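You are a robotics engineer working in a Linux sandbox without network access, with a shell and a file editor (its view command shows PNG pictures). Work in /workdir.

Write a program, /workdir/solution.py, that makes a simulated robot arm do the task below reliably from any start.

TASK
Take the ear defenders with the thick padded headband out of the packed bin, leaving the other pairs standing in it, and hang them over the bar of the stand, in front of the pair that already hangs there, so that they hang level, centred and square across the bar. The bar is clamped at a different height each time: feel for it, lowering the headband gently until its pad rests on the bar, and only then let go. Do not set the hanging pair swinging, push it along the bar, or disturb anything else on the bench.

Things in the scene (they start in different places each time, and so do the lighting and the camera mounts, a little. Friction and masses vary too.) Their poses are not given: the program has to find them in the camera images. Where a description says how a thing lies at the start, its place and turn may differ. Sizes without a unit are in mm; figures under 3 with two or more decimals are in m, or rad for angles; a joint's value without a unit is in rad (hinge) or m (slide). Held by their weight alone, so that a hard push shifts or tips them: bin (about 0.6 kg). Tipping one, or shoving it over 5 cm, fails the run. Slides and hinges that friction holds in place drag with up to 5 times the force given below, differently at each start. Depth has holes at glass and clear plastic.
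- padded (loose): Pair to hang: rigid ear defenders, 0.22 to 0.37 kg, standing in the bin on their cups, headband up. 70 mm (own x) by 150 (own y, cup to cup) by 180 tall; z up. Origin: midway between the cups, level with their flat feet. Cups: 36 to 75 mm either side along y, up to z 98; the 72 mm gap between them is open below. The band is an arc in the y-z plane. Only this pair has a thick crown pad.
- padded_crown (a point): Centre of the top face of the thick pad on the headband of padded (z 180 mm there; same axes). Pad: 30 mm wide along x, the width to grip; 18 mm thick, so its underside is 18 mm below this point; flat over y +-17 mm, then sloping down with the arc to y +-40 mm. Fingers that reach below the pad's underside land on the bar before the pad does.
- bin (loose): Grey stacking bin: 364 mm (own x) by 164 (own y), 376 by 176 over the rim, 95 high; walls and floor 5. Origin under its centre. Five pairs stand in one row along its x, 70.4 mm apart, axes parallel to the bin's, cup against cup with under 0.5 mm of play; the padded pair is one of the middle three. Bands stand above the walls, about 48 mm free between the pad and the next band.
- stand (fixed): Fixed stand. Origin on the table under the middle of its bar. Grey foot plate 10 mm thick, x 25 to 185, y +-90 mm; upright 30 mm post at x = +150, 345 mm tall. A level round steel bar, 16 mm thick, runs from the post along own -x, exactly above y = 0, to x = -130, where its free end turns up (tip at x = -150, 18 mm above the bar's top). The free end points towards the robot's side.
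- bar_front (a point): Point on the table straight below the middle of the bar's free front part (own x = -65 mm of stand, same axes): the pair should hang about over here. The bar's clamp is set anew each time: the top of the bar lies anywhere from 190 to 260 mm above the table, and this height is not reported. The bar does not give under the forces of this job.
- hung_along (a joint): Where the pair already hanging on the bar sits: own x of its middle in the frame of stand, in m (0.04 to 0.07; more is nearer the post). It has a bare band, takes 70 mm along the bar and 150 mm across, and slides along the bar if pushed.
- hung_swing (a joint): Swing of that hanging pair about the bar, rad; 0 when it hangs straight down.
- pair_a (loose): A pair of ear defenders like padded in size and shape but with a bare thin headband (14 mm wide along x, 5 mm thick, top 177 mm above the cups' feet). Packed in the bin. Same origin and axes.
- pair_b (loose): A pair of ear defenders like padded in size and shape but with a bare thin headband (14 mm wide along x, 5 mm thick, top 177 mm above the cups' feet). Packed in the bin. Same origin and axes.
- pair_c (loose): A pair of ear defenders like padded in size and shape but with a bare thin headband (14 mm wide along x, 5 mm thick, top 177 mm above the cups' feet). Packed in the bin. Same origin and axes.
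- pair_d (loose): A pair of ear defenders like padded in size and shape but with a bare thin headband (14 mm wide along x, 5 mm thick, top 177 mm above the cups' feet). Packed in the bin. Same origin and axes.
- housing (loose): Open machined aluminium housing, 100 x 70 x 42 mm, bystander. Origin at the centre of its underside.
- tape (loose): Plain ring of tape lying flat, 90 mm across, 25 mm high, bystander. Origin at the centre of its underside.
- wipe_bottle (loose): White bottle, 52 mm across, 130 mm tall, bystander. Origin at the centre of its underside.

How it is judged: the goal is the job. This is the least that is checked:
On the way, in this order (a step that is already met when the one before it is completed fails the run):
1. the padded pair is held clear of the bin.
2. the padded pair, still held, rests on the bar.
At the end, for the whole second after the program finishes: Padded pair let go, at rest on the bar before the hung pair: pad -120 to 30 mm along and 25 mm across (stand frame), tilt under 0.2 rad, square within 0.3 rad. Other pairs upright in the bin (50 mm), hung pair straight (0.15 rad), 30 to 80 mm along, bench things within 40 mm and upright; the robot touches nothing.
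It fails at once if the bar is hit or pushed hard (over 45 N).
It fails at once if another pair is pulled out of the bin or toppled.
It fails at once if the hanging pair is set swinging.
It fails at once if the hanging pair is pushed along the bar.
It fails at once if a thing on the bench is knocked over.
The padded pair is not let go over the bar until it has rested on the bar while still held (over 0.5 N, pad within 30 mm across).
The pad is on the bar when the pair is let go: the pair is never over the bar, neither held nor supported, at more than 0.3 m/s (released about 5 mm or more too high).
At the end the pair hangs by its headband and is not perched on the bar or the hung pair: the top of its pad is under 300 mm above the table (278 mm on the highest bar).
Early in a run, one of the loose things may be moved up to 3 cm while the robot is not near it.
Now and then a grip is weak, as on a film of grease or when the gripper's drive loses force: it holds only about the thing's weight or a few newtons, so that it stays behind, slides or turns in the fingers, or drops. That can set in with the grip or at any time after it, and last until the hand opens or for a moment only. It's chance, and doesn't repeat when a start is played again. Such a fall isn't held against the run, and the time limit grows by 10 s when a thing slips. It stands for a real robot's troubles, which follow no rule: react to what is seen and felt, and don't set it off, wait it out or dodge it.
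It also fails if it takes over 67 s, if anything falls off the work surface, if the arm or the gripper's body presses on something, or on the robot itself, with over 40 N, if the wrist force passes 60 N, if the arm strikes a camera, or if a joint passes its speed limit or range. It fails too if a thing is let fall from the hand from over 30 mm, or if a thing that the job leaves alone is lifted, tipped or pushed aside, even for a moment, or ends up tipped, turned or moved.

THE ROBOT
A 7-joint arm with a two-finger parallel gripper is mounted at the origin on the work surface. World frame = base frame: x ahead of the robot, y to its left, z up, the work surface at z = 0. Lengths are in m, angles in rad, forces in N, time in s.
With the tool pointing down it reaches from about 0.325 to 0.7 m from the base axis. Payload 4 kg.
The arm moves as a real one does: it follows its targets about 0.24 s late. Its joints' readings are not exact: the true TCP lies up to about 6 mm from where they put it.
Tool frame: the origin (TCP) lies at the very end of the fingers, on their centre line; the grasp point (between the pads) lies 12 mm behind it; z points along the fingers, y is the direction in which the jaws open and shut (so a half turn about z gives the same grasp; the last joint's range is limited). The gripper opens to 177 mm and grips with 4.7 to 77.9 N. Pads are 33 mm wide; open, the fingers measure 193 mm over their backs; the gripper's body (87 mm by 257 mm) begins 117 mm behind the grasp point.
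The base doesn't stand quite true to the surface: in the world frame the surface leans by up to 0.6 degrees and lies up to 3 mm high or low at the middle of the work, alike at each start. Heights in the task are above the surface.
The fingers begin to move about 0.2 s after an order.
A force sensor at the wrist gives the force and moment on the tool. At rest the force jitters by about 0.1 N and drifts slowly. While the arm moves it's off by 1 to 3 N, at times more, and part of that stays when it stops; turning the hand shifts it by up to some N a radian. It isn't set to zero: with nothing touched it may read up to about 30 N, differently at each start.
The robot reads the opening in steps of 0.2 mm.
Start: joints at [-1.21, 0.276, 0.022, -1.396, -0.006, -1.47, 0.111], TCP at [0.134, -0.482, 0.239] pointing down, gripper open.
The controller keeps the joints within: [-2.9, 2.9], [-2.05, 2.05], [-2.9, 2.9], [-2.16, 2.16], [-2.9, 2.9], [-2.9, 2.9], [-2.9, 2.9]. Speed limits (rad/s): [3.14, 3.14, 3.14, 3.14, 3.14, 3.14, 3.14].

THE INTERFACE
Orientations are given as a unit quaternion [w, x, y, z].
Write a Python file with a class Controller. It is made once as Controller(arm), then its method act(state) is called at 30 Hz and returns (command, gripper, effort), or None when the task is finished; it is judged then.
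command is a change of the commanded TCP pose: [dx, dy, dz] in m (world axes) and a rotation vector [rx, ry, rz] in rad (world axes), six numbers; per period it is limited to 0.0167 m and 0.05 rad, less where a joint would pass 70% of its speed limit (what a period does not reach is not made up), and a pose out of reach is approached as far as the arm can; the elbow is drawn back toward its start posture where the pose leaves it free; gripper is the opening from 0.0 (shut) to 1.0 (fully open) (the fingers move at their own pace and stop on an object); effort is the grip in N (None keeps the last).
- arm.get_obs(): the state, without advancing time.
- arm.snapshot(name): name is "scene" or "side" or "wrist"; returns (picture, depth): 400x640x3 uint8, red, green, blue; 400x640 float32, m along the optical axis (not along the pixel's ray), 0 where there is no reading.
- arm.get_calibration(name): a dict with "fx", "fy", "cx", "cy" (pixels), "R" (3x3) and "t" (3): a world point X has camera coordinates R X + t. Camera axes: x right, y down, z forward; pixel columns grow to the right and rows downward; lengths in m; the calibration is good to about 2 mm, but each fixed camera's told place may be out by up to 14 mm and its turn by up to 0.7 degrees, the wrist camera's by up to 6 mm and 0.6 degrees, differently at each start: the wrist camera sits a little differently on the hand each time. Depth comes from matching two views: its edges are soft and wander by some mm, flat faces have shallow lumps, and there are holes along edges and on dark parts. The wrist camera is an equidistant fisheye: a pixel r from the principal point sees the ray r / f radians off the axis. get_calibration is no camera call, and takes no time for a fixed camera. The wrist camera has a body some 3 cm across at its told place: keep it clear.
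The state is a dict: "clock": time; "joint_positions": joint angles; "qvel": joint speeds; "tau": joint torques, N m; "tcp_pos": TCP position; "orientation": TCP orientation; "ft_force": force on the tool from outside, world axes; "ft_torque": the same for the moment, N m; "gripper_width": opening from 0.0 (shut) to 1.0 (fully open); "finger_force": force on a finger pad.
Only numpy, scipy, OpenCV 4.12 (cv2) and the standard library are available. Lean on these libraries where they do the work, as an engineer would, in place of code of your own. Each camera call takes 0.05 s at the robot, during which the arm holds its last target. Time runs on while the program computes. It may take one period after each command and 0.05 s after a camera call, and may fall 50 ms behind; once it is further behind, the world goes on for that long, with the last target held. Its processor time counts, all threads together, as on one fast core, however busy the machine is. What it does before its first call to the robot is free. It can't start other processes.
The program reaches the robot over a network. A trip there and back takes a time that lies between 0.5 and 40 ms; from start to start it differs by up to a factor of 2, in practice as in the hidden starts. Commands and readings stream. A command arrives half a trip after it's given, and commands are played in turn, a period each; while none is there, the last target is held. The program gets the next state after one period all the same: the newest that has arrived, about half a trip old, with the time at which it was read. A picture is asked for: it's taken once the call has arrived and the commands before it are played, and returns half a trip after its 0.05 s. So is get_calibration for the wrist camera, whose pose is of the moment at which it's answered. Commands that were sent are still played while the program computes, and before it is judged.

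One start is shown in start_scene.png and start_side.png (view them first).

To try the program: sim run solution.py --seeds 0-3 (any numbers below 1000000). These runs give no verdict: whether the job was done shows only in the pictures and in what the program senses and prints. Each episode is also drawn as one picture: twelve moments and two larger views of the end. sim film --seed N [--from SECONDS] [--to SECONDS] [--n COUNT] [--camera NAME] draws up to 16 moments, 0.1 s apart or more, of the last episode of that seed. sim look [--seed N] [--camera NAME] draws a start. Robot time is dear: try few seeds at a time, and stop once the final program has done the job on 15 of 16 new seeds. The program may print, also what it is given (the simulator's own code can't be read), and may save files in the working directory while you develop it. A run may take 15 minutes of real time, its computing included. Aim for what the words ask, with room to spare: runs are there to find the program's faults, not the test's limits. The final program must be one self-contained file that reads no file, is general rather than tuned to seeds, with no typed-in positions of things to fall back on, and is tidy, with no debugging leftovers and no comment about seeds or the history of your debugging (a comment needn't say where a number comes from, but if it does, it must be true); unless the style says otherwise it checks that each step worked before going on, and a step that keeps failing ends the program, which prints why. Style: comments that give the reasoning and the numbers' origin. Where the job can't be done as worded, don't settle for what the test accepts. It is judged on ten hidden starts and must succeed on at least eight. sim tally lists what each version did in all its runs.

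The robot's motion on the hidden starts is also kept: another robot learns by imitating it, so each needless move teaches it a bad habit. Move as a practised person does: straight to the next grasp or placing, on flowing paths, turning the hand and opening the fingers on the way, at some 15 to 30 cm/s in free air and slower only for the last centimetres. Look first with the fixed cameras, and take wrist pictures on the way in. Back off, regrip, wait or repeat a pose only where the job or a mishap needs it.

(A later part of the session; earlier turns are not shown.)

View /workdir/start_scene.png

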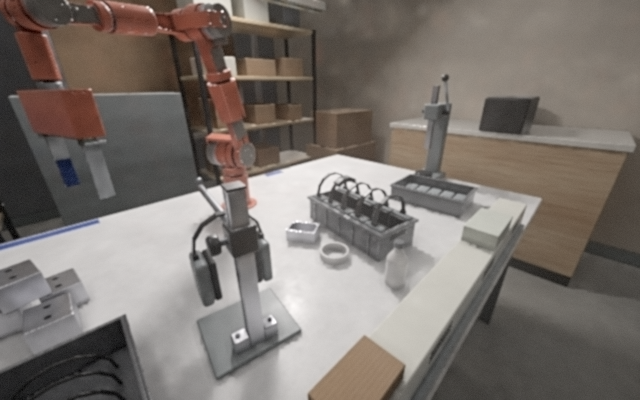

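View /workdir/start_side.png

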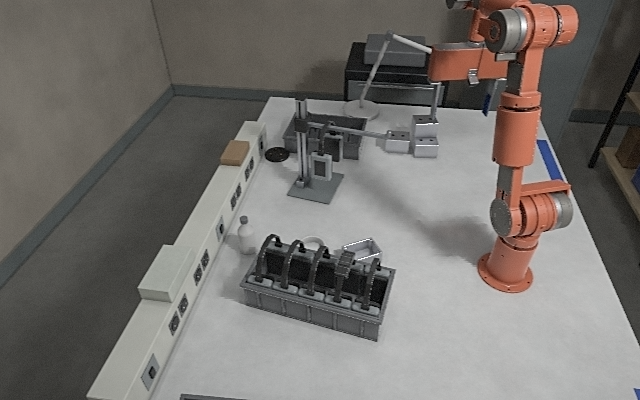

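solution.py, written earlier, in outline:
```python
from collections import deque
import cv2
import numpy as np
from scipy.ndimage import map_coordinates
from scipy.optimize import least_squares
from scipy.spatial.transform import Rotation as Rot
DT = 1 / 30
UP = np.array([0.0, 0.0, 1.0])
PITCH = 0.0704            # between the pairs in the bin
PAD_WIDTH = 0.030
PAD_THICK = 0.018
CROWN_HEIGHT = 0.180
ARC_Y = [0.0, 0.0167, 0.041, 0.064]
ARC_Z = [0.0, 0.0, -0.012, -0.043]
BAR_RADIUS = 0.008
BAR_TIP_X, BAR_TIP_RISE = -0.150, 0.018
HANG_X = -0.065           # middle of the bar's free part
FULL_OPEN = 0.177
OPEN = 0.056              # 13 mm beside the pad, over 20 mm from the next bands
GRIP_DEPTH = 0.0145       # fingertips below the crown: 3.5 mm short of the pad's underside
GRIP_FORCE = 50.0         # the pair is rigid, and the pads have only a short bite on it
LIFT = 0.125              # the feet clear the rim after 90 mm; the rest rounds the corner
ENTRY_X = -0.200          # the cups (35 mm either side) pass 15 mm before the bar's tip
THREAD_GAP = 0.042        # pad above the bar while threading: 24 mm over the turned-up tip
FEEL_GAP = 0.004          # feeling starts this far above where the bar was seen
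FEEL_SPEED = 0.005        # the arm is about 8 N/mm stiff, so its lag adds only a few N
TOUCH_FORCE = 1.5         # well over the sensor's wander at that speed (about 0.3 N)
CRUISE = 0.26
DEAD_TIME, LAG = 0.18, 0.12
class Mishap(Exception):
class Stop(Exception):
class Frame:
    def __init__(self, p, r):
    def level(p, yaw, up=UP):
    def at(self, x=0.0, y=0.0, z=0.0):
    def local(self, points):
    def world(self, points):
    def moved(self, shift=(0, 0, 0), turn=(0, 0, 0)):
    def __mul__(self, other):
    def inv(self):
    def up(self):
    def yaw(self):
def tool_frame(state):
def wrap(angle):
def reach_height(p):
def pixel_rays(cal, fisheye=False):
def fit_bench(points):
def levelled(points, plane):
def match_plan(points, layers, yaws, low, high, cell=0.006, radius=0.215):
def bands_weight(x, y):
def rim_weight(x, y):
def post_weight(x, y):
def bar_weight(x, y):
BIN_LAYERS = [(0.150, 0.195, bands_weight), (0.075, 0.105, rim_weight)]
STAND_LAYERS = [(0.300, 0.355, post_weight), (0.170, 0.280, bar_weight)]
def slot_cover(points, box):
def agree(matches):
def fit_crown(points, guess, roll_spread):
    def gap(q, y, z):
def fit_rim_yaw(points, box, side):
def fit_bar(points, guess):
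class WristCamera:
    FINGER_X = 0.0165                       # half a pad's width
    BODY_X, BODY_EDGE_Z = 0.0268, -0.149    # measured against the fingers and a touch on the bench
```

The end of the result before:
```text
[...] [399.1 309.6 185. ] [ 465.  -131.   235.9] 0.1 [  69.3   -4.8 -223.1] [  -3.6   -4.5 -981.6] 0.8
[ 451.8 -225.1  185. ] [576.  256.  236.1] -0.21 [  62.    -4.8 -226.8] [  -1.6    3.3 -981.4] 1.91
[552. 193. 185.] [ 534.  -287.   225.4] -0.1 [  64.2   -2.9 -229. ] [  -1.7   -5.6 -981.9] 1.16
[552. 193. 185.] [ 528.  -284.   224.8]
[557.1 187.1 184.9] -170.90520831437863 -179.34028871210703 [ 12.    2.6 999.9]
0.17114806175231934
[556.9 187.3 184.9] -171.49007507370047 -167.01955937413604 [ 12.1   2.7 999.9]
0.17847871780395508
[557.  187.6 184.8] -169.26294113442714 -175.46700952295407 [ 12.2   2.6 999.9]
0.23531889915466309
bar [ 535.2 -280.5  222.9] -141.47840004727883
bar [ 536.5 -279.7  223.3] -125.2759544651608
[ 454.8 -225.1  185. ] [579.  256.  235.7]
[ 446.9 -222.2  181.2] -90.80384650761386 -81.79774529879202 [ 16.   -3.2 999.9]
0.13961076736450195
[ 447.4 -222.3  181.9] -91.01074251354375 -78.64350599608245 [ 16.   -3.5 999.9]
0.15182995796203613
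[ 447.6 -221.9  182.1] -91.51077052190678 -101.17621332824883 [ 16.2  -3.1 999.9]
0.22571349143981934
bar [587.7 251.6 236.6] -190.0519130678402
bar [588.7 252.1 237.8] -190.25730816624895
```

```bash
cd /workdir; cat solution.py dev_tail.py > dev.py; sim run dev.py --seeds 0-3
cat > tr.py <<'E'
import pickle,sys,numpy as np
from solution import *
np.set_printoptions(precision=1,suppress=True,linewidth=220)
d=pickle.load(open('data/r%s.pkl'%sys.argv[1],'rb'));L=d['log']
t0,t1,k=(float(x) for x in (sys.argv[2:]+['0','99','4'][len(sys.argv)-2:]))
i0=next((i for i,l in enumerate(L) if l[0]['gripper_width']<.25),0)
f0=L[i0][0]['ft_force'];m0=L[i0][0]['ft_torque']
for i,(st,ph,aim,err,w,e) in enumerate(L):
    if t0<=st['clock']<=t1 and i%int(k)==0:
        v=np.linalg.norm(st['tcp_pos']-L[i-1][0]['tcp_pos'])/max(st['clock']-L[i-1][0]['clock'],1e-3)
        print('%.2f %-24s'%(st['clock'],ph[-24:]),st['tcp_pos']*1e3,'v%3.0f'%(v*1e3),'e',err[:3]*1e3,'F',st['ft_force']-f0,'M',(st['ft_torque']-m0)*100,'w%.1f/%.0f %.0fN'%(st['gripper_width']*177,w*177,st['finger_force']))
E
```

```text
seed 0: ran (17.69 s, 0.61 s of it while the program computed)
  peaks (forces smoothed over 0.04 s; joint_speed as a share of its limit): {'wrist_N': 3.97, 'joint_speed': 0.31}
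  printed:
    4.29 crown [401.7 303.3 185.4] yaw -198.7 hand [394. 301. 262.] guess [ 4.  2. -0.] [   6.    4. 1000.]
    5.33 crown [401.4 303.1 186. ] yaw -196.4 hand [401. 305. 208.] guess [ 0.  0. -1.] [   6.    4. 1000.]
    10.91 bar d [10.2  3.5  0.1] dyaw -17.9 held [ -1.6   0.  -16.1] roll 0.003 hand [-216.   16.   45.]
    12.59 bar d [ 1.   1.2 -0.3] dyaw 1.1 held [ -1.7   0.  -16. ] roll 0.001 hand [-67.  -4.  26.]
    END [-64.4  -1.   18.7] [ 0.018  0.    -0.012]
    END [-64.4  -1.5  18.6] [ 0.022  0.    -0.001]
    END [-64.2  -1.2  18.6] [ 0.013  0.    -0.022]
    log 8125
seed 1: ran (15.7 s, 0.65 s of it while the program computed)
  peaks (forces smoothed over 0.04 s; joint_speed as a share of its limit): {'wrist_N': 6.93, 'joint_speed': 0.29}
  printed:
    2.40 crown [ 414.  -317.9  183. ] yaw 179.8 hand [ 406. -323.  263.] guess [3. 2. 1.] [  15.   -6. 1000.]
    3.35 crown [ 413.5 -318.5  182.7] yaw 177.6 hand [ 414. -319.  207.] guess [1. 1. 0.] [  15.   -6. 1000.]
    9.09 bar d [4.6 1.3 3.3] dyaw 26.6 held [ -0.1   0.  -15.6] roll 0.002 hand [-210.  -23.   42.]
    10.72 bar d [ 3.4 -1.6  0.5] dyaw 4.8 held [ -0.1   0.  -15.5] roll 0.003 hand [-71.   0.  24.]
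    END [-65.5  -0.9  18.8] [-0.001 -0.     0.009]
    END [-65.5   0.   18.7] [-0.01  -0.     0.005]
    END [-65.4  -0.7  18.6] [-0.001  0.     0.004]
    log 8127
seed 2: ran (17.17 s, 0.51 s of it while the program computed)
  peaks (forces smoothed over 0.04 s; joint_speed as a share of its limit): {'wrist_N': 3.77, 'joint_speed': 0.28}
  printed:
    4.57 crown [497.9 314.4 184.8] yaw -165.8 hand [498. 320. 262.] guess [2. 3. 0.] [  14.    4. 1000.]
    5.42 crown [498.1 314.  185.2] yaw -165.7 hand [499. 319. 206.] guess [-0.  0. -0.] [  14.    4. 1000.]
    10.72 bar d [  0.9 -12.   -0.5] dyaw -4.9 held [ -1.1   0.  -16.9] roll 0.004 hand [-203.   39.   47.]
    12.35 bar d [-0.1  1.9  0.4] dyaw 1.7 held [ -0.9   0.  -16.8] roll 0.007 hand [-68.  -3.  22.]
    END [-65.2  -0.6  19.2] [ 0.02  -0.     0.006]
    END [-65.4  -1.   19. ] [ 0.016 -0.     0.001]
    END [-65.5  -0.9  18.9] [ 0.016  0.    -0.005]
    log 8130
seed 3: ran (8.05 s, 1.12 s of it while the program computed)
  peaks (forces smoothed over 0.04 s; joint_speed as a share of its limit): {'wrist_N': 1.91, 'joint_speed': 0.22}
  printed:
    3.14 crown [ 520.8 -312.   180.7] yaw 27.6 hand [ 513. -308.  262.] guess [ 2. -0. -1.] [  12.   -4. 1000.]
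    4.18 crown [ 520.5 -312.8  181.1] yaw 29.9 hand [ 521. -310.  204.] guess [ 0.  1. -0.] [  12.   -4. 1000.]
    Traceback (most recent call last):
      File "/workdir/dev.py", line 712, in act
        try: r=super().act(st)
               ~~~~~~~~~~~^^^^
      File "/workdir/dev.py", line 432, in act
        next(self.steps)
        ~~~~^^^^^^^^^^^^
      File "/workdir/dev.py", line 521, in job
        yield from self.lift_out(crown, grip)
      File "/workdir/dev.py", line 618, in lift_out
        yield from self.move(crown.moved((0, 0, LIFT)) * grip, 0.12)
      File "/workdir/dev.py", line 498, in move
        yield from self.tick()
      File "/workdir/dev.py", line 481, in tick
        raise Mishap("the pair slipped out of the fingers")
    program.Mishap: the pair slipped out of the fingers
    
    END? the pad is not where it was expected
    log 8134
seed 0 drawn, picture: /workdir/pics/film_18_0.png
seed 1 drawn, picture: /workdir/pics/film_18_1.png
seed 2 drawn, picture: /workdir/pics/film_18_2.png
seed 3 drawn, picture: /workdir/pics/film_18_3.png
4 run
```

View /workdir/pics/film_18_1.png

```bash
cd /workdir; python3 tr.py 8127 0 99 4; python3 tr.py 8134 5 99 1
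```

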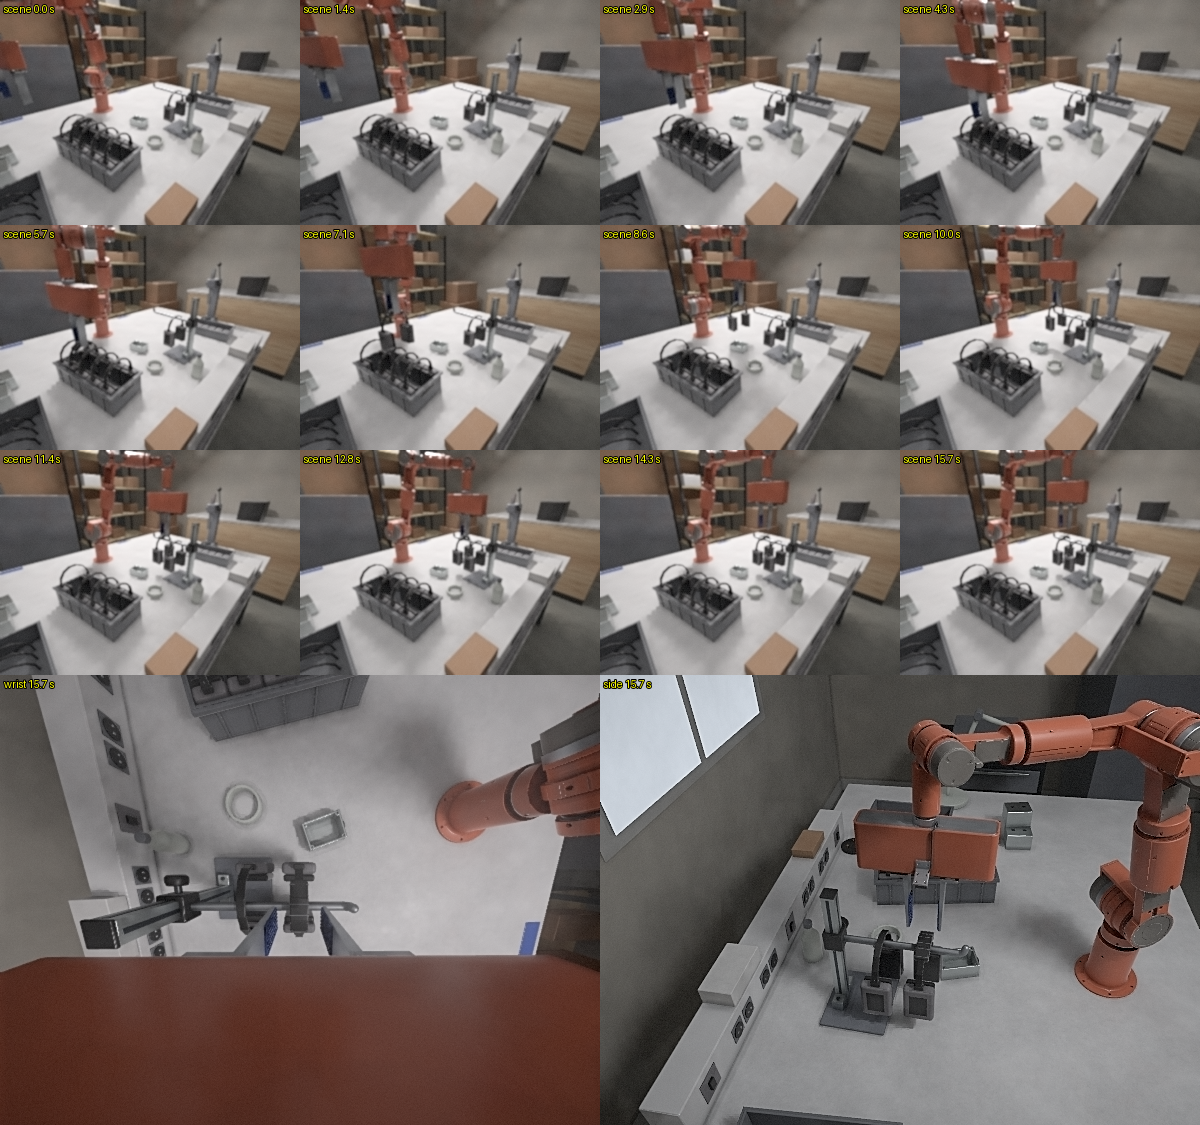

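```text
0.00 approach/move            [ 136.3 -480.3  236.2] v739250 e [0. 0. 0.] F [-0.1 -0.1 -0. ] M [ 1.2  1.8 -1.3] w177.0/56 0N
0.73 approach/move            [ 136.3 -480.3  236.3] v  0 e [-0. -0. -0.] F [-0.1 -0.1 -0. ] M [ 0.7  3.2 -1.5] w177.0/56 0N
0.87 approach/move            [ 136.4 -480.3  236.3] v  1 e [-0.1 -0.1 -0. ] F [-0.1 -0.2 -0.2] M [-1.5  1.3 -0.4] w172.7/56 0N
1.00 approach/move            [ 141.4 -478.4  239.1] v 84 e [-0.5 -0.4  0.2] F [-0.9 -0.7  0.7] M [-5.5 10.7 -1.5] w148.8/56 0N
1.13 approach/move            [ 158.3 -469.   242.1] v188 e [-0.6 -0.5  0.4] F [-1.4 -0.2 -0.3] M [-2.6 11.6 -0.2] w122.5/56 0N
1.27 approach/move            [ 187.1 -454.2  245.1] v269 e [-0.7 -0.6  0.4] F [-0.4  0.1  0.1] M [ 0.3  8.2 -1. ] w95.9/56 0N
1.40 approach/move            [ 219.5 -436.5  248.5] v268 e [-0.6 -0.7  0.5] F [ 1.2  0.3 -0.3] M [ 4.  -4.4 -1.7] w69.4/56 0N
1.53 approach/move            [ 247.8 -418.9  251.3] v256 e [-0.5 -0.7  0.5] F [-0.2  0.5  0.3] M [0.6 3.5 0.1] w56.8/56 0N
1.67 approach/move            [ 276.6 -400.3  253.7] v259 e [-0.5 -0.7  0.5] F [-0.8  0.6 -0.6] M [ 2.   2.6 -0.1] w56.0/56 0N
1.80 approach/move            [ 306.3 -382.9  259.3] v263 e [-0.4 -0.7  0.6] F [-0.7  0.7  0.8] M [ 2.2  3.4 -0.7] w56.0/56 0N
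1.93 approach/move            [ 336.2 -365.4  263.4] v261 e [-0.4 -0.7  0.6] F [ 0.9  0.5 -0.3] M [2.4 4.1 0. ] w56.0/56 0N
2.07 approach/move            [ 365.6 -348.2  266.9] v250 e [-0.4 -0.7  0.7] F [ 0.1  0.1 -0.1] M [ 3.6  0.1 -0.7] w56.0/56 0N
2.20 approach/move            [ 390.4 -333.4  268. ] v189 e [-0.3 -0.7  0.8] F [ 1.3  0.8 -0.4] M [ 6.8 -3.   0.1] w56.0/56 0N
2.33 sight_in_bin/move        [ 404.5 -324.6  264.2] v 89 e [-0.4 -0.6  1.3] F [ 0.3  0.3 -0.4] M [ 6.2  0.7 -1.4] w56.0/56 0N
2.72 sight_in_bin/move        [ 411.5 -321.   249.3] v 26 e [-0.9 -0.8  3.6] F [0.1 0.1 0.4] M [2.4 2.8 0.6] w56.0/56 0N
2.85 sight_in_bin/move        [ 411.5 -321.5  242.4] v 66 e [-1.5 -1.1  4.1] F [ 0.2 -0.1  0.4] M [ 1.6  2.1 -0.8] w56.0/56 0N
2.98 sight_in_bin/wait        [ 412.  -321.2  232.2] v 81 e [-1.8 -1.3  3.8] F [-0.3 -0.  -0.1] M [2.4 2.  0.5] w56.0/56 0N
3.12 sight_in_bin/wait        [ 412.9 -320.2  221.5] v 80 e [-1.9 -1.4  3.5] F [ 0.5 -0.1  0. ] M [0.5 1.4 0.7] w56.0/56 0N
3.25 sight_in_bin/wait        [ 413.5 -319.2  211.2] v 74 e [-1.9 -1.4  3.3] F [ 0.5  0.4 -0.7] M [ 1.6  1.7 -0.7] w56.0/56 0N
3.52 grasp/move               [ 414.  -318.1  199.5] v 18 e [-2.  -1.4  3. ] F [ 0.2  0.4 -0.3] M [1.2 1.  1.1] w56.0/56 0N
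3.66 grasp/move               [ 414.1 -318.   198. ] v  9 e [-2.1 -1.4  2.9] F [ 0.2  0.2 -0.4] M [ 0.7  1.2 -0.5] w56.0/56 0N
3.79 grasp/move               [ 414.2 -318.   196.3] v 16 e [-2.1 -1.4  2.6] F [ 0.2  0.5 -0.2] M [ 1.7  1.5 -0.1] w56.0/56 0N
3.92 grasp/move               [ 414.1 -318.   192.8] v 32 e [-2.1 -1.4  2.4] F [-0.1  0.1  0. ] M [-0.4  1.  -0.4] w56.0/56 0N
4.06 grasp/wait               [ 413.9 -318.1  187.6] v 42 e [-2.1 -1.4  2.2] F [ 0.1  0.3 -0.1] M [ 0.3  0.3 -1.8] w56.0/56 0N
4.19 grasp/wait               [ 413.7 -318.2  181.6] v 46 e [-2.1 -1.4  2.1] F [-0.  -0.2 -0.1] M [ 0.2  0.9 -0.5] w56.0/56 0N
4.33 grasp/wait               [ 413.5 -318.2  175.7] v 41 e [-2.1 -1.4  2.1] F [-0.2  0.2 -0.1] M [ 0.9  2.  -1. ] w56.0/56 0N
4.46 grasp/wait               [ 413.4 -318.3  171.5] v 25 e [-2.1 -1.3  2.1] F [-0.1 -0.2 -0.2] M [-0.3  1.4 -1.5] w56.0/38 0N
4.59 grasp                    [ 413.3 -318.4  169.5] v 10 e [-2.1 -1.3  2.2] F [-0.  -0.1 -0.2] M [ 1.3  1.6 -1.1] w56.0/35 0N
4.72 grasp                    [ 413.3 -318.5  168.7] v  4 e [-2.1 -1.3  2.3] F [-0.1  0.  -0. ] M [ 1.2  0.5 -1.3] w46.5/30 0N
4.86 grasp                    [ 413.3 -318.5  168.3] v  3 e [-2.1 -1.3  2.3] F [0.  0.1 0.2] M [ 1.1  1.7 -0.5] w36.2/25 0N
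4.99 grasp/wait               [ 413.3 -318.4  168.1] v  3 e [-2.1 -1.3  2.3] F [-0.   0.2  0.4] M [10.3 -9.1 -1.1] w30.5/0 0N
5.12 lift_out/move            [ 413.6 -318.4  168. ] v  0 e [-2.1 -1.3  2.3] F [0.6 0.4 2.6] M [11.6 -4.3 -3.9] w29.7/0 50N
5.26 lift_out/move            [ 413.6 -318.4  168. ] v  0 e [-2.1 -1.3  2.3] F [0.8 0.7 4.5] M [18.3 -6.8 -5.2] w29.7/0 50N
5.39 lift_out/move            [ 413.5 -318.4  168. ] v  1 e [-2.1 -1.3  2.3] F [ 0.3  0.3 -0.5] M [ 8.1 -4.4 -3.9] w29.7/0 50N
5.53 lift_out/move            [ 413.1 -318.   170. ] v 28 e [-2.1 -1.3  2.3] F [ 0.6  0.3 -3.2] M [  4.8 -16.1  -1. ] w29.7/0 50N
5.66 lift_out/move            [ 413.4 -318.2  174.8] v 43 e [-2.1 -1.3  2.3] F [ 0.6  0.2 -3.9] M [  4.3 -28.6  -0.9] w29.7/0 50N
5.79 lift_out/move            [ 413.4 -318.3  184.7] v 94 e [-2.1 -1.3  2.3] F [ 0.4  0.2 -4.1] M [  3.7 -18.5  -0.6] w29.7/0 50N
5.92 lift_out/move            [ 413.5 -318.8  199.3] v116 e [-2.1 -1.3  2.3] F [-0.4  0.6 -4. ] M [ 1.8 -4.9 -0.9] w29.7/0 50N
6.06 lift_out/move            [ 413.6 -319.3  215.2] v121 e [-2.1 -1.3  2.3] F [ 0.5 -0.3 -3. ] M [-1.  -2.8  0.3] w29.7/0 50N
6.19 lift_out/move            [ 414.2 -318.9  231.2] v120 e [-2.1 -1.3  2.3] F [-0.2  0.7 -3.5] M [-0.2  1.2  0.3] w29.7/0 50N
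6.33 lift_out/move            [ 414.7 -318.6  247.2] v120 e [-2.1 -1.3  2.3] F [-0.3  0.1 -3.9] M [-0.   4.  -1.8] w29.7/0 50N
6.46 lift_out/move            [ 414.8 -318.1  263.1] v118 e [-2.1 -1.3  2.4] F [ 0.1 -0.1 -3.8] M [-0.6  5.7 -0.4] w29.7/0 50N
6.59 lift_out/move            [ 414.2 -316.6  277.5] v102 e [-2.1 -1.2  2.4] F [ 0.5 -0.5 -3.1] M [-6.3 -7.9 -0. ] w29.7/0 50N
6.72 lift_out/move            [ 410.2 -308.8  288.7] v129 e [-2.3 -1.3  2.4] F [-0.6 -1.7 -2.4] M [-16.5  15.6  -0.3] w29.7/0 50N
6.86 lift_out/move            [ 409.6 -288.3  294.8] v198 e [-2.3 -1.5  2.5] F [ 0.1 -0.2 -3.2] M [-11.4   7.9  -0.6] w29.7/0 50N
6.99 lift_out/move            [ 407.  -259.9  297.2] v206 e [-2.3 -1.4  2.5] F [ 0.8  0.9 -3.3] M [ 23.9 -15.8   0.1] w29.7/0 50N
7.12 carry/move               [ 401.9 -235.3  299.5] v193 e [-2.2 -1.2  2.6] F [-0.4  0.4 -2.7] M [-1.   1.7  0.1] w29.7/0 50N
7.26 carry/move               [ 397.3 -209.7  301.2] v197 e [-2.2 -1.   2.7] F [ 0.  -0.5 -3.5] M [-0.7  0.2  0.1] w29.7/0 50N
7.39 carry/move               [ 391.7 -182.9  301.9] v212 e [-2.1 -0.9  2.7] F [-0.2 -0.8 -3.4] M [-3.8 -1.2 -0. ] w29.7/0 50N
7.53 carry/move               [ 384.4 -153.4  300.7] v238 e [-2.1 -0.8  2.8] F [-0.5 -0.8 -3.4] M [-3.6  0.3 -1.3] w29.7/0 50N
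7.66 carry/move               [ 375.7 -121.4  298. ] v254 e [-2.1 -0.7  2.8] F [-0.5 -0.8 -3.1] M [-0.2 -0.9 -0.7] w29.7/0 50N
7.79 carry/move               [366.2 -88.4 294.5] v260 e [-2.1 -0.7  2.8] F [-0.5 -0.6 -2.6] M [0.3 0.1 0.6] w29.7/0 50N
7.92 carry/move               [356.4 -55.1 290.7] v261 e [-2.1 -0.6  2.8] F [-0.3 -0.6 -2.8] M [-0.2  1.6 -0.3] w29.7/0 50N
8.06 carry/move               [346.6 -21.9 286.8] v262 e [-2.  -0.5  2.9] F [-0.7  1.4 -3.5] M [-0.2  0.6 -0.5] w29.7/0 50N
8.19 carry/move               [336.7  11.4 282.8] v261 e [-2.  -0.5  2.9] F [-0.   0.9 -4. ] M [-0.4  1.1  0.9] w29.7/0 50N
8.32 carry/move               [326.8  44.5 278.8] v260 e [-2.  -0.4  2.9] F [-0.6  0.6 -3.4] M [1.1 2.4 1.9] w29.7/0 50N
8.46 carry/move               [318.   75.8 275.3] v232 e [-2.  -0.4  3. ] F [-0.3  0.5 -3.6] M [7.1 4.6 0. ] w29.7/0 50N
8.59 carry/move               [312.1 101.7 273.2] v179 e [-2.  -0.3  3. ] F [-0.4  1.  -4.3] M [6.3 4.8 0.2] w29.7/0 50N
8.72 carry/move               [308.5 121.9 271.4] v143 e [-2.1 -0.3  3.1] F [-0.2  0.2 -4.3] M [2.5 3.  0.9] w29.7/0 50N
8.86 carry/wait               [305.9 139.9 270.5] v138 e [-2.4 -0.4  3.1] F [-0.7 -0.5 -3. ] M [-0.9 10.   0.9] w29.7/0 50N
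8.99 carry/wait               [307.  157.4 270.5] v129 e [-2.8 -0.4  3.1] F [-0.1 -0.1 -3.6] M [ 0.4 -1.8  0.5] w29.7/0 50N
9.19 thread/move              [310.1 180.2 270.5] v 94 e [-3.4 -0.7  3.1] F [-0.1  0.6 -2.8] M [7.4 3.3 1. ] w29.7/0 50N
9.32 thread/move              [312.8 189.1 270.2] v 56 e [-3.6 -0.8  3.1] F [-0.7  1.  -3.2] M [12.2  7.2 -0.1] w29.7/0 50N
9.46 thread/move              [317.7 192.1 270. ] v 49 e [-3.5 -0.9  2.9] F [-0.5  0.5 -3.6] M [3.3 4.4 2.2] w29.7/0 50N
9.59 thread/move              [328.4 192.1 269.9] v109 e [-3.3 -1.1  2.9] F [-0.5  0.5 -3.1] M [0.5 3.3 1. ] w29.7/0 50N
9.72 thread/move              [345.3 192.  270.1] v137 e [-3.1 -1.1  2.8] F [-0.2 -0.3 -3.4] M [-1.1  2.8  1.3] w29.7/0 50N
9.86 thread/move              [364.9 191.9 270.2] v151 e [-2.9 -1.1  2.8] F [ 0.2 -0.2 -3.4] M [ 2.2 -2.9  2. ] w29.7/0 50N
9.99 thread/move              [384.3 190.9 270.3] v144 e [-2.8 -1.1  2.8] F [-0.1  0.  -3.9] M [-2.8 -1.5  0.9] w29.7/0 50N
10.12 thread/move              [403.3 190.4 270.2] v141 e [-2.6 -1.   2.8] F [ 0.3 -0.  -2.7] M [ 0.  -1.7  1.1] w29.7/0 50N
10.26 thread/move              [421.  189.7 268.8] v128 e [-2.5 -0.9  2.7] F [ 0.6 -0.3 -2.4] M [-3.5 -3.7  1.6] w29.7/0 50N
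10.39 thread/wait              [433.  187.8 265. ] v 79 e [-2.3 -0.7  2.6] F [ 0.5  0.2 -3.1] M [ 3.5 -9.   1.5] w29.7/0 50N
10.53 thread/wait              [440.6 185.  259.1] v 76 e [-2.3 -1.   2.4] F [-0.1 -0.4 -3.4] M [-5.   1.3  1.5] w29.7/0 50N
10.66 set_down/move            [447.7 184.7 253.2] v 63 e [-2.2 -1.5  2.4] F [ 0.  -0.4 -3.4] M [-3.7 -4.3  1.7] w29.7/0 50N
10.86 set_down/move            [452.2 185.5 248.2] v 18 e [-2.1 -1.7  2.4] F [ 0.3  0.4 -3.2] M [-1.7 -2.7  1.7] w29.7/0 50N
10.99 set_down/move            [453.1 186.1 247. ] v 11 e [-2.  -1.7  2.4] F [ 0.3 -0.  -3.3] M [-0.8 -1.7  1. ] w29.7/0 50N
11.12 set_down/move            [453.8 187.  245.7] v 17 e [-2.  -1.4  2.4] F [ 0.   0.3 -3.6] M [2.4 1.3 2.9] w29.7/0 50N
11.26 set_down/move            [456.  186.9 243.5] v 29 e [-1.5 -1.1  2.8] F [ 0.2 -0.  -2.8] M [ 1.5 -2.4  1.3] w29.7/0 50N
11.39 set_down/move            [456.1 185.8 238.6] v 39 e [-1.2 -1.   3. ] F [ 0.3 -0.1 -3.5] M [-2.2  1.3  2.2] w29.7/0 50N
11.53 set_down/move            [455.9 184.9 234.7] v 24 e [-1.3 -1.   2.9] F [ 0.2 -0.4 -3.6] M [-2.5 -0.5  1.8] w29.7/0 50N
11.66 set_down/move            [455.7 184.5 232.6] v 12 e [-1.5 -1.1  2.8] F [-0.1 -0.3 -3.5] M [-1.1  0.   1.2] w29.7/0 50N
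11.79 set_down/move            [455.7 184.4 231.5] v  7 e [-1.6 -1.2  2.7] F [-0.1 -0.1 -3.6] M [ 0.6 -1.1  0.6] w29.7/0 50N
11.93 set_down/move            [455.8 184.4 230.7] v  5 e [-1.8 -1.2  2.5] F [ 0.  -0.3 -3.4] M [-0.7  0.2  1. ] w29.7/0 50N
12.06 set_down/move            [455.9 184.5 230.1] v  5 e [-1.9 -1.3  2.4] F [ 0.  -0.3 -3.3] M [-2.1 -0.6  1. ] w29.7/0 50N
12.19 set_down/move            [456.  184.5 229.6] v  1 e [-2.  -1.3  2.4] F [-0.1 -0.1 -1.7] M [2.  3.4 2.8] w29.7/0 50N
12.32 set_down/wait            [455.9 184.5 229.6] v  1 e [-2.  -1.3  2.4] F [-0.2  0.   2.1] M [8.9 7.5 0.1] w29.7/0 50N
12.46 set_down/wait            [455.9 184.5 229.5] v  0 e [-2.  -1.3  2.4] F [-0.3  0.3  5.6] M [15.9  7.3 -0.2] w29.7/0 50N
12.59 set_down/wait            [455.9 184.5 229.5] v  0 e [-2.  -1.3  2.4] F [-0.3  0.5  7.1] M [17.4  8.1  0.2] w29.7/0 50N
12.72 release                  [455.9 184.5 229.5] v  0 e [-2.  -1.3  2.4] F [-0.4  0.4  6.9] M [17.5  9.7  1.8] w29.7/32 50N
12.86 release                  [455.9 184.5 229.5] v  0 e [-2.  -1.3  2.4] F [-0.5  0.4  7. ] M [16.1 12.6  0.9] w29.7/40 50N
12.99 release                  [455.4 184.2 228.8] v 28 e [-2.  -1.3  2.4] F [ 0.2 -0.8 -0.1] M [-1.   1.7  2.4] w31.6/48 0N
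13.12 release                  [454.7 183.7 228.2] v  4 e [-2.  -1.3  2.4] F [-0.1 -0.3  0.1] M [-1.1  3.2  1.4] w39.1/56 0N
13.26 release/move             [455.2 184.  228.7] v  6 e [-2.3 -1.5  2. ] F [0.  0.  0.2] M [-0.9  0.8  0.6] w47.1/56 0N
13.39 release/move             [455.8 184.4 229.3] v  8 e [-2.4 -1.6  1.9] F [-0.1  0.   0.1] M [-1.4  1.3  1.9] w54.5/56 0N
13.53 release/move             [456.6 184.9 231.5] v 26 e [-2.2 -1.4  2.1] F [ 0.2  0.1 -0.4] M [-0.7  0.6  1.2] w55.8/56 0N
13.66 release/move             [456.6 184.8 238. ] v 63 e [-2.1 -1.4  2.3] F [ 0.4 -0.1 -0.2] M [-1.1 -0.2  0.9] w56.0/56 0N
13.79 release/wait             [456.8 184.7 249. ] v 92 e [-2.1 -1.3  2.2] F [ 0.4 -0.1 -0.6] M [ 0.5 -1.9  1.6] w56.0/56 0N
13.93 release/wait             [457.1 184.5 263.5] v114 e [-2.  -1.3  2.2] F [-0.1  0.1 -0.2] M [1.  0.1 1. ] w56.0/56 0N
14.06 release/wait             [457.2 184.2 276.9] v 88 e [-2.  -1.3  2.1] F [0.  0.  0.5] M [-1.7 -0.3  2.1] w56.0/56 0N
5.01 grasp/wait               [ 520.6 -312.4  180.3] v 47 e [-2.1 -1.3  2.1] F [-0.1 -0.1 -0.1] M [-0.2 -1.1  2.3] w56.0/56 0N
5.04 grasp/wait               [ 520.6 -312.4  178.7] v 47 e [-2.1 -1.3  2.1] F [ 0.1 -0.  -0.3] M [-0.6 -0.6  1.1] w56.0/56 0N
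5.08 grasp/wait               [ 520.5 -312.4  177.2] v 47 e [-2.1 -1.3  2.1] F [ 0.7 -0.4  0. ] M [ 1.  -1.5  0.2] w56.0/56 0N
5.11 grasp/wait               [ 520.5 -312.5  175.7] v 45 e [-2.1 -1.3  2.1] F [ 0.1 -0.5 -0. ] M [-0.2 -1.4  0.6] w56.0/56 0N
5.14 grasp/wait               [ 520.4 -312.5  174.3] v 42 e [-2.1 -1.3  2.1] F [-0.1  0.  -0.1] M [-0.3  0.5  1.7] w56.0/56 0N
5.17 grasp/wait               [ 520.4 -312.5  173. ] v 39 e [-2.1 -1.3  2.1] F [-0.1 -0.1 -0.6] M [ 0.1 -0.3  1.5] w56.0/56 0N
5.21 grasp/wait               [ 520.3 -312.6  171.8] v 35 e [-2.1 -1.3  2.1] F [-0.5  0.  -0.4] M [1.  0.1 0.3] w56.0/56 0N
5.24 grasp/wait               [ 520.3 -312.6  170.8] v 30 e [-2.1 -1.3  2.1] F [-0.1  0.1 -0.1] M [ 1.6  0.3 -0.2] w56.0/38 0N
5.28 grasp/wait               [ 520.3 -312.6  170. ] v 25 e [-2.1 -1.3  2.1] F [-0.3  0.3 -0.5] M [-0.3  0.8  0.8] w56.0/38 0N
5.31 grasp/wait               [ 520.3 -312.6  169.3] v 21 e [-2.1 -1.3  2.1] F [-0.   0.1 -0.3] M [-0.6  0.   0.3] w56.0/38 0N
5.34 grasp/wait               [ 520.3 -312.7  168.7] v 17 e [-2.1 -1.3  2.2] F [-0.3  0.1 -0.2] M [0.4 0.3 0.5] w56.0/38 0N
5.38 grasp                    [ 520.3 -312.7  168.3] v 13 e [-2.1 -1.3  2.2] F [-0.2 -0.  -0.2] M [ 0.9 -0.8  0.7] w56.0/37 0N
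5.41 grasp                    [ 520.3 -312.7  167.9] v 11 e [-2.1 -1.3  2.2] F [-0.2 -0.1 -0.1] M [-1.   0.1  1.8] w56.0/35 0N
5.44 grasp                    [ 520.3 -312.7  167.7] v  8 e [-2.1 -1.3  2.2] F [-0.1 -0.   0.1] M [-2.1 -0.6  0. ] w56.0/34 0N
5.47 grasp                    [ 520.3 -312.7  167.5] v  6 e [-2.1 -1.3  2.2] F [-0.2 -0.  -0.1] M [-0.4 -0.   1.6] w55.3/33 0N
5.51 grasp                    [ 520.3 -312.7  167.3] v  5 e [-2.1 -1.3  2.3] F [-0.1 -0.1 -0.2] M [ 0.3 -1.8  0.3] w51.6/31 0N
5.54 grasp                    [ 520.3 -312.7  167.1] v  4 e [-2.1 -1.3  2.3] F [ 0.  -0.1 -0.2] M [-0.2 -1.1  1.3] w46.5/30 0N
5.58 grasp                    [ 520.3 -312.7  167. ] v  3 e [-2.1 -1.3  2.3] F [0. 0. 0.] M [0. 0. 0.] w42.3/29 0N
5.61 grasp                    [ 520.3 -312.8  166.9] v  3 e [-2.1 -1.3  2.3] F [ 0.1 -0.  -0. ] M [-0.3 -0.6  1.1] w39.6/27 0N
5.64 grasp                    [ 520.3 -312.8  166.9] v  2 e [-2.1 -1.3  2.3] F [ 0.1 -0.1 -0.1] M [ 0.6 -0.4  0.7] w37.7/26 0N
5.67 grasp                    [ 520.3 -312.8  166.8] v  2 e [-2.1 -1.3  2.3] F [ 0.2 -0.1  0. ] M [ 0.3 -1.5  1.1] w36.2/25 0N
5.71 grasp                    [ 520.3 -312.7  166.7] v  2 e [-2.1 -1.3  2.3] F [0.1 0.1 0.1] M [-0.1  0.2  1.2] w34.7/23 0N
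5.74 grasp/wait               [ 520.3 -312.7  166.7] v  2 e [-2.1 -1.3  2.3] F [0.1 0.1 0.1] M [-0.8 -1.6  1.5] w33.3/0 0N
5.78 grasp/wait               [ 520.3 -312.7  166.6] v  2 e [-2.1 -1.3  2.3] F [ 0.3 -0.1 -0. ] M [ 0.7 -0.9  1.3] w31.8/0 0N
5.81 grasp/wait               [ 520.2 -312.7  166.6] v  2 e [-2.1 -1.3  2.3] F [ 0.2 -0.1  0.1] M [ 0.7 -0.9  0.8] w30.5/0 0N
5.84 lift_out/move            [ 520.1 -312.7  166.6] v  5 e [-2.1 -1.3  2.3] F [-0.8  0.2  0.4] M [ 9.9 18.7  2. ] w29.7/0 50N
5.88 lift_out/move            [ 520.1 -312.7  166.5] v  0 e [-2.1 -1.3  2.3] F [-0.5  0.3  1. ] M [ 9.4 17.1  2. ] w29.7/0 50N
5.91 lift_out/move            [ 520.  -312.7  166.5] v  1 e [-2.1 -1.3  2.3] F [-0.4  0.2  1. ] M [ 5.3 10.5  2.5] w29.7/0 50N
5.94 lift_out/move            [ 520.  -312.7  166.5] v  0 e [-2.1 -1.3  2.3] F [-0.2  0.1  1.1] M [2.2 3.5 1. ] w29.7/0 50N
5.97 lift_out/move            [ 520.  -312.7  166.5] v  1 e [-2.1 -1.3  2.3] F [ 0.  -0.1  1.4] M [-0.2 -1.   2.1] w29.7/0 50N
6.01 lift_out/move            [ 520.  -312.7  166.5] v  0 e [-2.1 -1.3  2.3] F [ 0.  -0.1  1.7] M [-1.  -5.   1.4] w29.7/0 50N
6.04 lift_out/move            [ 520.  -312.7  166.5] v  0 e [-2.1 -1.3  2.3] F [ 0.3 -0.1  1.9] M [-1.3  0.4  0.7] w29.7/0 37N
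6.08 lift_out/move            [ 520.  -312.7  166.5] v  1 e [-2.1 -1.3  2.3] F [ 0.2 -0.2  1.4] M [-2.9 -1.6  0.5] w29.9/0 12N
6.11 lift_out/move            [ 520.  -312.7  166.4] v  4 e [-2.1 -1.3  2.3] F [ 0.2 -0.1  0.9] M [-3.  -1.   0.8] w29.9/0 8N
6.14 lift_out/move            [ 520.  -312.6  166.3] v  4 e [-2.1 -1.3  2.3] F [ 0.1 -0.   0.5] M [-3.1 -0.6 -0.3] w29.9/0 7N
6.17 lift_out/move            [ 520.  -312.6  166.2] v  1 e [-2.1 -1.3  2.3] F [ 0.1 -0.1  0.5] M [-6.4  0.  -0.1] w29.9/0 7N
6.21 lift_out/move            [ 520.  -312.6  166.2] v  1 e [-2.1 -1.3  2.3] F [ 0.  -0.3 -0.6] M [-7.6  1.7  1. ] w29.9/0 7N
6.24 lift_out/move            [ 520.  -312.5  166.4] v  6 e [-2.1 -1.3  2.3] F [-0.1  0.  -0.9] M [-3.  -1.1 -1. ] w29.9/0 7N
6.28 lift_out/move            [ 520.  -312.4  167. ] v 19 e [-2.1 -1.3  2.3] F [ 0.   0.2 -0.9] M [-0.4 -0.9 -0.1] w29.9/0 7N
6.31 lift_out/move            [ 520.  -312.3  167.9] v 25 e [-2.1 -1.3  2.3] F [-0.1  0.3 -0.5] M [ 0.2  1.9 -0.7] w29.9/0 7N
6.34 lift_out/move            [ 520.  -312.4  168.7] v 26 e [-2.1 -1.3  2.3] F [-0.2  0.1 -1. ] M [ 0.  -0.3 -0.6] w29.9/0 7N
6.38 lift_out/move            [ 520.  -312.4  169.8] v 31 e [-2.1 -1.3  2.3] F [-0.3  0.4 -1.2] M [ 1.   1.5 -0.6] w29.9/0 7N
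6.41 lift_out/move            [ 520.  -312.4  171. ] v 36 e [-2.1 -1.3  2.3] F [-0.   0.4 -0.8] M [-0.4  2.2 -0.5] w29.9/0 7N
6.44 lift_out/move            [ 520.1 -312.5  172.3] v 40 e [-2.1 -1.3  2.3] F [-0.4  0.  -0.8] M [0.5 2.5 0.5] w29.9/0 7N
6.47 lift_out/move            [ 520.1 -312.6  173.8] v 46 e [-2.1 -1.3  2.3] F [-0.3 -0.1 -0.8] M [ 0.7 -0.7  0.3] w29.9/0 7N
6.51 lift_out/move            [ 520.1 -312.7  175.6] v 53 e [-2.1 -1.3  2.3] F [-0.3 -0.  -0.6] M [ 0.8 -1.7  1.1] w29.9/0 7N
6.54 lift_out/move            [ 520.1 -312.8  177.5] v 59 e [-2.1 -1.3  2.3] F [-0.4  0.1 -0.9] M [-0.4 -2.5  0.4] w29.9/0 7N
6.58 lift_out/move            [ 520.2 -313.   179.8] v 68 e [-2.1 -1.3  2.3] F [-0.2  0.2 -1. ] M [ 1.4 -2.5  0.5] w29.7/0 7N
```

```bash
cd /workdir; cat > an9.py <<'E'
import pickle,sys,numpy as np
from solution import *
np.set_printoptions(precision=1,suppress=True,linewidth=220)
for n in (8125,8127,8130):
    d=pickle.load(open('data/r%d.pkl'%n,'rb'));L=d['log'];P=d['pics']
    cam=WristCamera(*P[0][1],d['cals']['wrist'],P[0][3]);bar=Frame(d['bar'][0],Rot.from_quat(d['bar'][1]))
    rest=[l[0] for l in L if l[1].startswith('grasp')][-3]
    touch=[l[0] for l in L if l[1].startswith('set_down')][-1]
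    for p in P[3:]:
        a,b=tool_frame(p[2]),tool_frame(p[3]);T=cam.points(p[1][1]);o=[]
        for h in(a,b):
            W=h.world(T)
            if 'bin' in p[4]:
                g=tool_frame(rest)*GRIPS[0].inv();c=fit_crown(W,g,.005);o.append(tool_frame(rest).local(c.p)*1e3)
            elif p[4]:
                x,y,_=T.T;o.append(bar.local(fit_bar(W[(abs(y)>.03)|(abs(x)>.1)],bar).at(-.065))*1e3)
            else:
                c=fit_crown(W,bar.moved((-.065,0,.018)),.1);o.append(tool_frame(touch).local(c.p)*1e3);o.append(bar.local(fit_bar(W[abs(T[:,1])>.03],bar).at(-.065))*1e3)
        print(n,p[4],'dt %.3f'%(p[3]['clock']-p[2]['clock']),(b.p-a.p)*1e3,*o)
    for l in L:
        if touch['clock']-.8<l[0]['clock']<=touch['clock'] and n==8127: print(round(l[0]['clock'],2),l[1],(l[0]['tcp_pos'][2]*1e3).round(2),(l[2][2]*1e3).round(2),(l[3][2]*1e3).round(2),l[0]['ft_force'][2].round(1))
E
python3 an9.py
```

```text
8125 sight_in_bin/look dt 0.083 [ 1.5  4.9 -5. ] [  0.6  -1.  -17.6] [ -4.4  -1.6 -12.7]
8125 sight_in_bin/look dt 0.075 [ 0.2 -0.8 -4.2] [ -2.   -0.9 -17.9] [ -1.3  -1.3 -13.7]
8125 thread/sight_bar/sight_bar/look dt 0.075 [ 0.9 -9.   0.1] [-66.    3.3   0.2] [-66.   -5.8   0.3]
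8125 thread/sight_bar/sight_bar/look dt 0.083 [ 3.2 -0.  -2.3] [-66.6   0.1   1.1] [-63.4  -0.1  -1.1]
8125  dt 0.075 [-0.1  0.1  2.2] [ -0.7  -0.5 -15. ] [-64.4   0.1  -0.6] [ -0.8  -0.3 -17.2] [-64.6   0.1   1.5]
8125  dt 0.075 [-0.1  0.   1.2] [ -0.6  -0.5 -15.4] [-64.5  -0.1  -0.3] [ -0.5  -0.4 -16.6] [-64.6  -0.1   1. ]
8125  dt 0.075 [-0.1  0.   0.7] [ -0.9  -0.7 -15.7] [-64.5  -0.1  -0. ] [ -0.9  -0.6 -16.4] [-64.6  -0.1   0.7]
8127 sight_in_bin/look dt 0.067 [ 3.6  2.3 -2.5] [  0.3   1.3 -16.1] [ -1.4  -2.6 -13.6]
8127 sight_in_bin/look dt 0.067 [ 0.1  0.4 -3.9] [  0.3   0.  -16.5] [ -0.1  -0.2 -12.5]
8127 thread/sight_bar/sight_bar/look dt 0.067 [0.7 8.2 0. ] [-68.6  -2.5  -0.5] [-68.2   5.6  -0.4]
8127 thread/sight_bar/sight_bar/look dt 0.067 [ 2.5  0.3 -2.3] [-66.2  -0.1   1.2] [-63.8   0.2  -1. ]
8127  dt 0.067 [-0.1 -0.1  2. ] [  0.6   0.  -15.1] [-65.6  -0.3   0.4] [  0.7   0.1 -17.1] [-65.7  -0.4   2.4]
8127  dt 0.067 [-0.  -0.1  1.2] [ -0.2   0.1 -15.3] [-66.8  -0.4   0.6] [ -0.2   0.2 -16.5] [-66.8  -0.4   1.8]
8127  dt 0.067 [-0.  -0.   0.8] [  0.5   0.  -15.5] [-65.7  -0.3   0.7] [  0.5   0.1 -16.3] [-65.7  -0.4   1.4]
11.93 set_down/move 230.71 228.7 2.52 -5.8
11.96 set_down/move 230.55 228.53 2.5 -5.7
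11.99 set_down/move 230.39 228.36 2.47 -5.8
12.03 set_down/move 230.24 228.2 2.45 -5.8
12.06 set_down/move 230.08 228.03 2.43 -5.6
12.09 set_down/move 229.93 227.86 2.4 -5.7
12.12 set_down/move 229.79 227.7 2.39 -5.8
12.16 set_down/move 229.64 227.53 2.37 -5.3
12.19 set_down/move 229.62 227.36 2.37 -4.1
12.22 set_down/wait 229.6 229.61 2.37 -3.0
12.26 set_down/wait 229.59 229.61 2.37 -2.2
12.29 set_down/wait 229.57 229.61 2.37 -1.1
12.32 set_down/wait 229.56 229.61 2.37 -0.3
12.36 set_down/wait 229.55 229.61 2.37 0.4
12.39 set_down/wait 229.54 229.61 2.37 1.3
12.43 set_down/wait 229.53 229.61 2.37 2.3
12.46 set_down/wait 229.52 229.61 2.37 3.2
12.49 set_down/wait 229.51 229.61 2.37 4.3
12.53 set_down/wait 229.5 229.61 2.37 5.1
12.56 set_down/wait 229.5 229.61 2.37 4.8
12.59 set_down/wait 229.5 229.61 2.37 4.8
12.62 set_down/wait 229.5 229.61 2.37 4.7
12.66 set_down/wait 229.5 229.61 2.37 4.6
12.69 set_down/wait 229.5 229.61 2.37 4.7
8130 sight_in_bin/look dt 0.067 [ 0.9  3.1 -4.2] [  0.2  -0.6 -17.7] [ -2.7  -0.9 -13.5]
8130 sight_in_bin/look dt 0.067 [-0.7 -1.5 -3.8] [ -1.7  -1.1 -17.8] [ -0.   -0.7 -14. ]
8130 thread/sight_bar/sight_bar/look dt 0.058 [-1.4 -7.1 -0.1] [-64.7   1.7  -0.3] [-64.8  -5.5  -0.4]
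8130 thread/sight_bar/sight_bar/look dt 0.067 [ 1.7 -0.5 -2. ] [-65.9   0.    1. ] [-64.2  -0.1  -0.9]
8130  dt 0.067 [-0.1  0.   1.8] [ -0.2  -0.2 -16.4] [-63.3  -0.5  -0.2] [ -0.3  -0.1 -18.2] [-63.4  -0.5   1.6]
8130  dt 0.067 [-0.1  0.   1.1] [ -0.1  -0.  -16.5] [-64.4  -0.6   0. ] [ -0.1   0.1 -17.6] [-64.5  -0.6   1.1]
8130  dt 0.067 [-0.   0.   0.7] [  0.    0.  -16.7] [-62.5  -0.4   0.1] [  0.    0.1 -17.3] [-62.6  -0.5   0.8]
```

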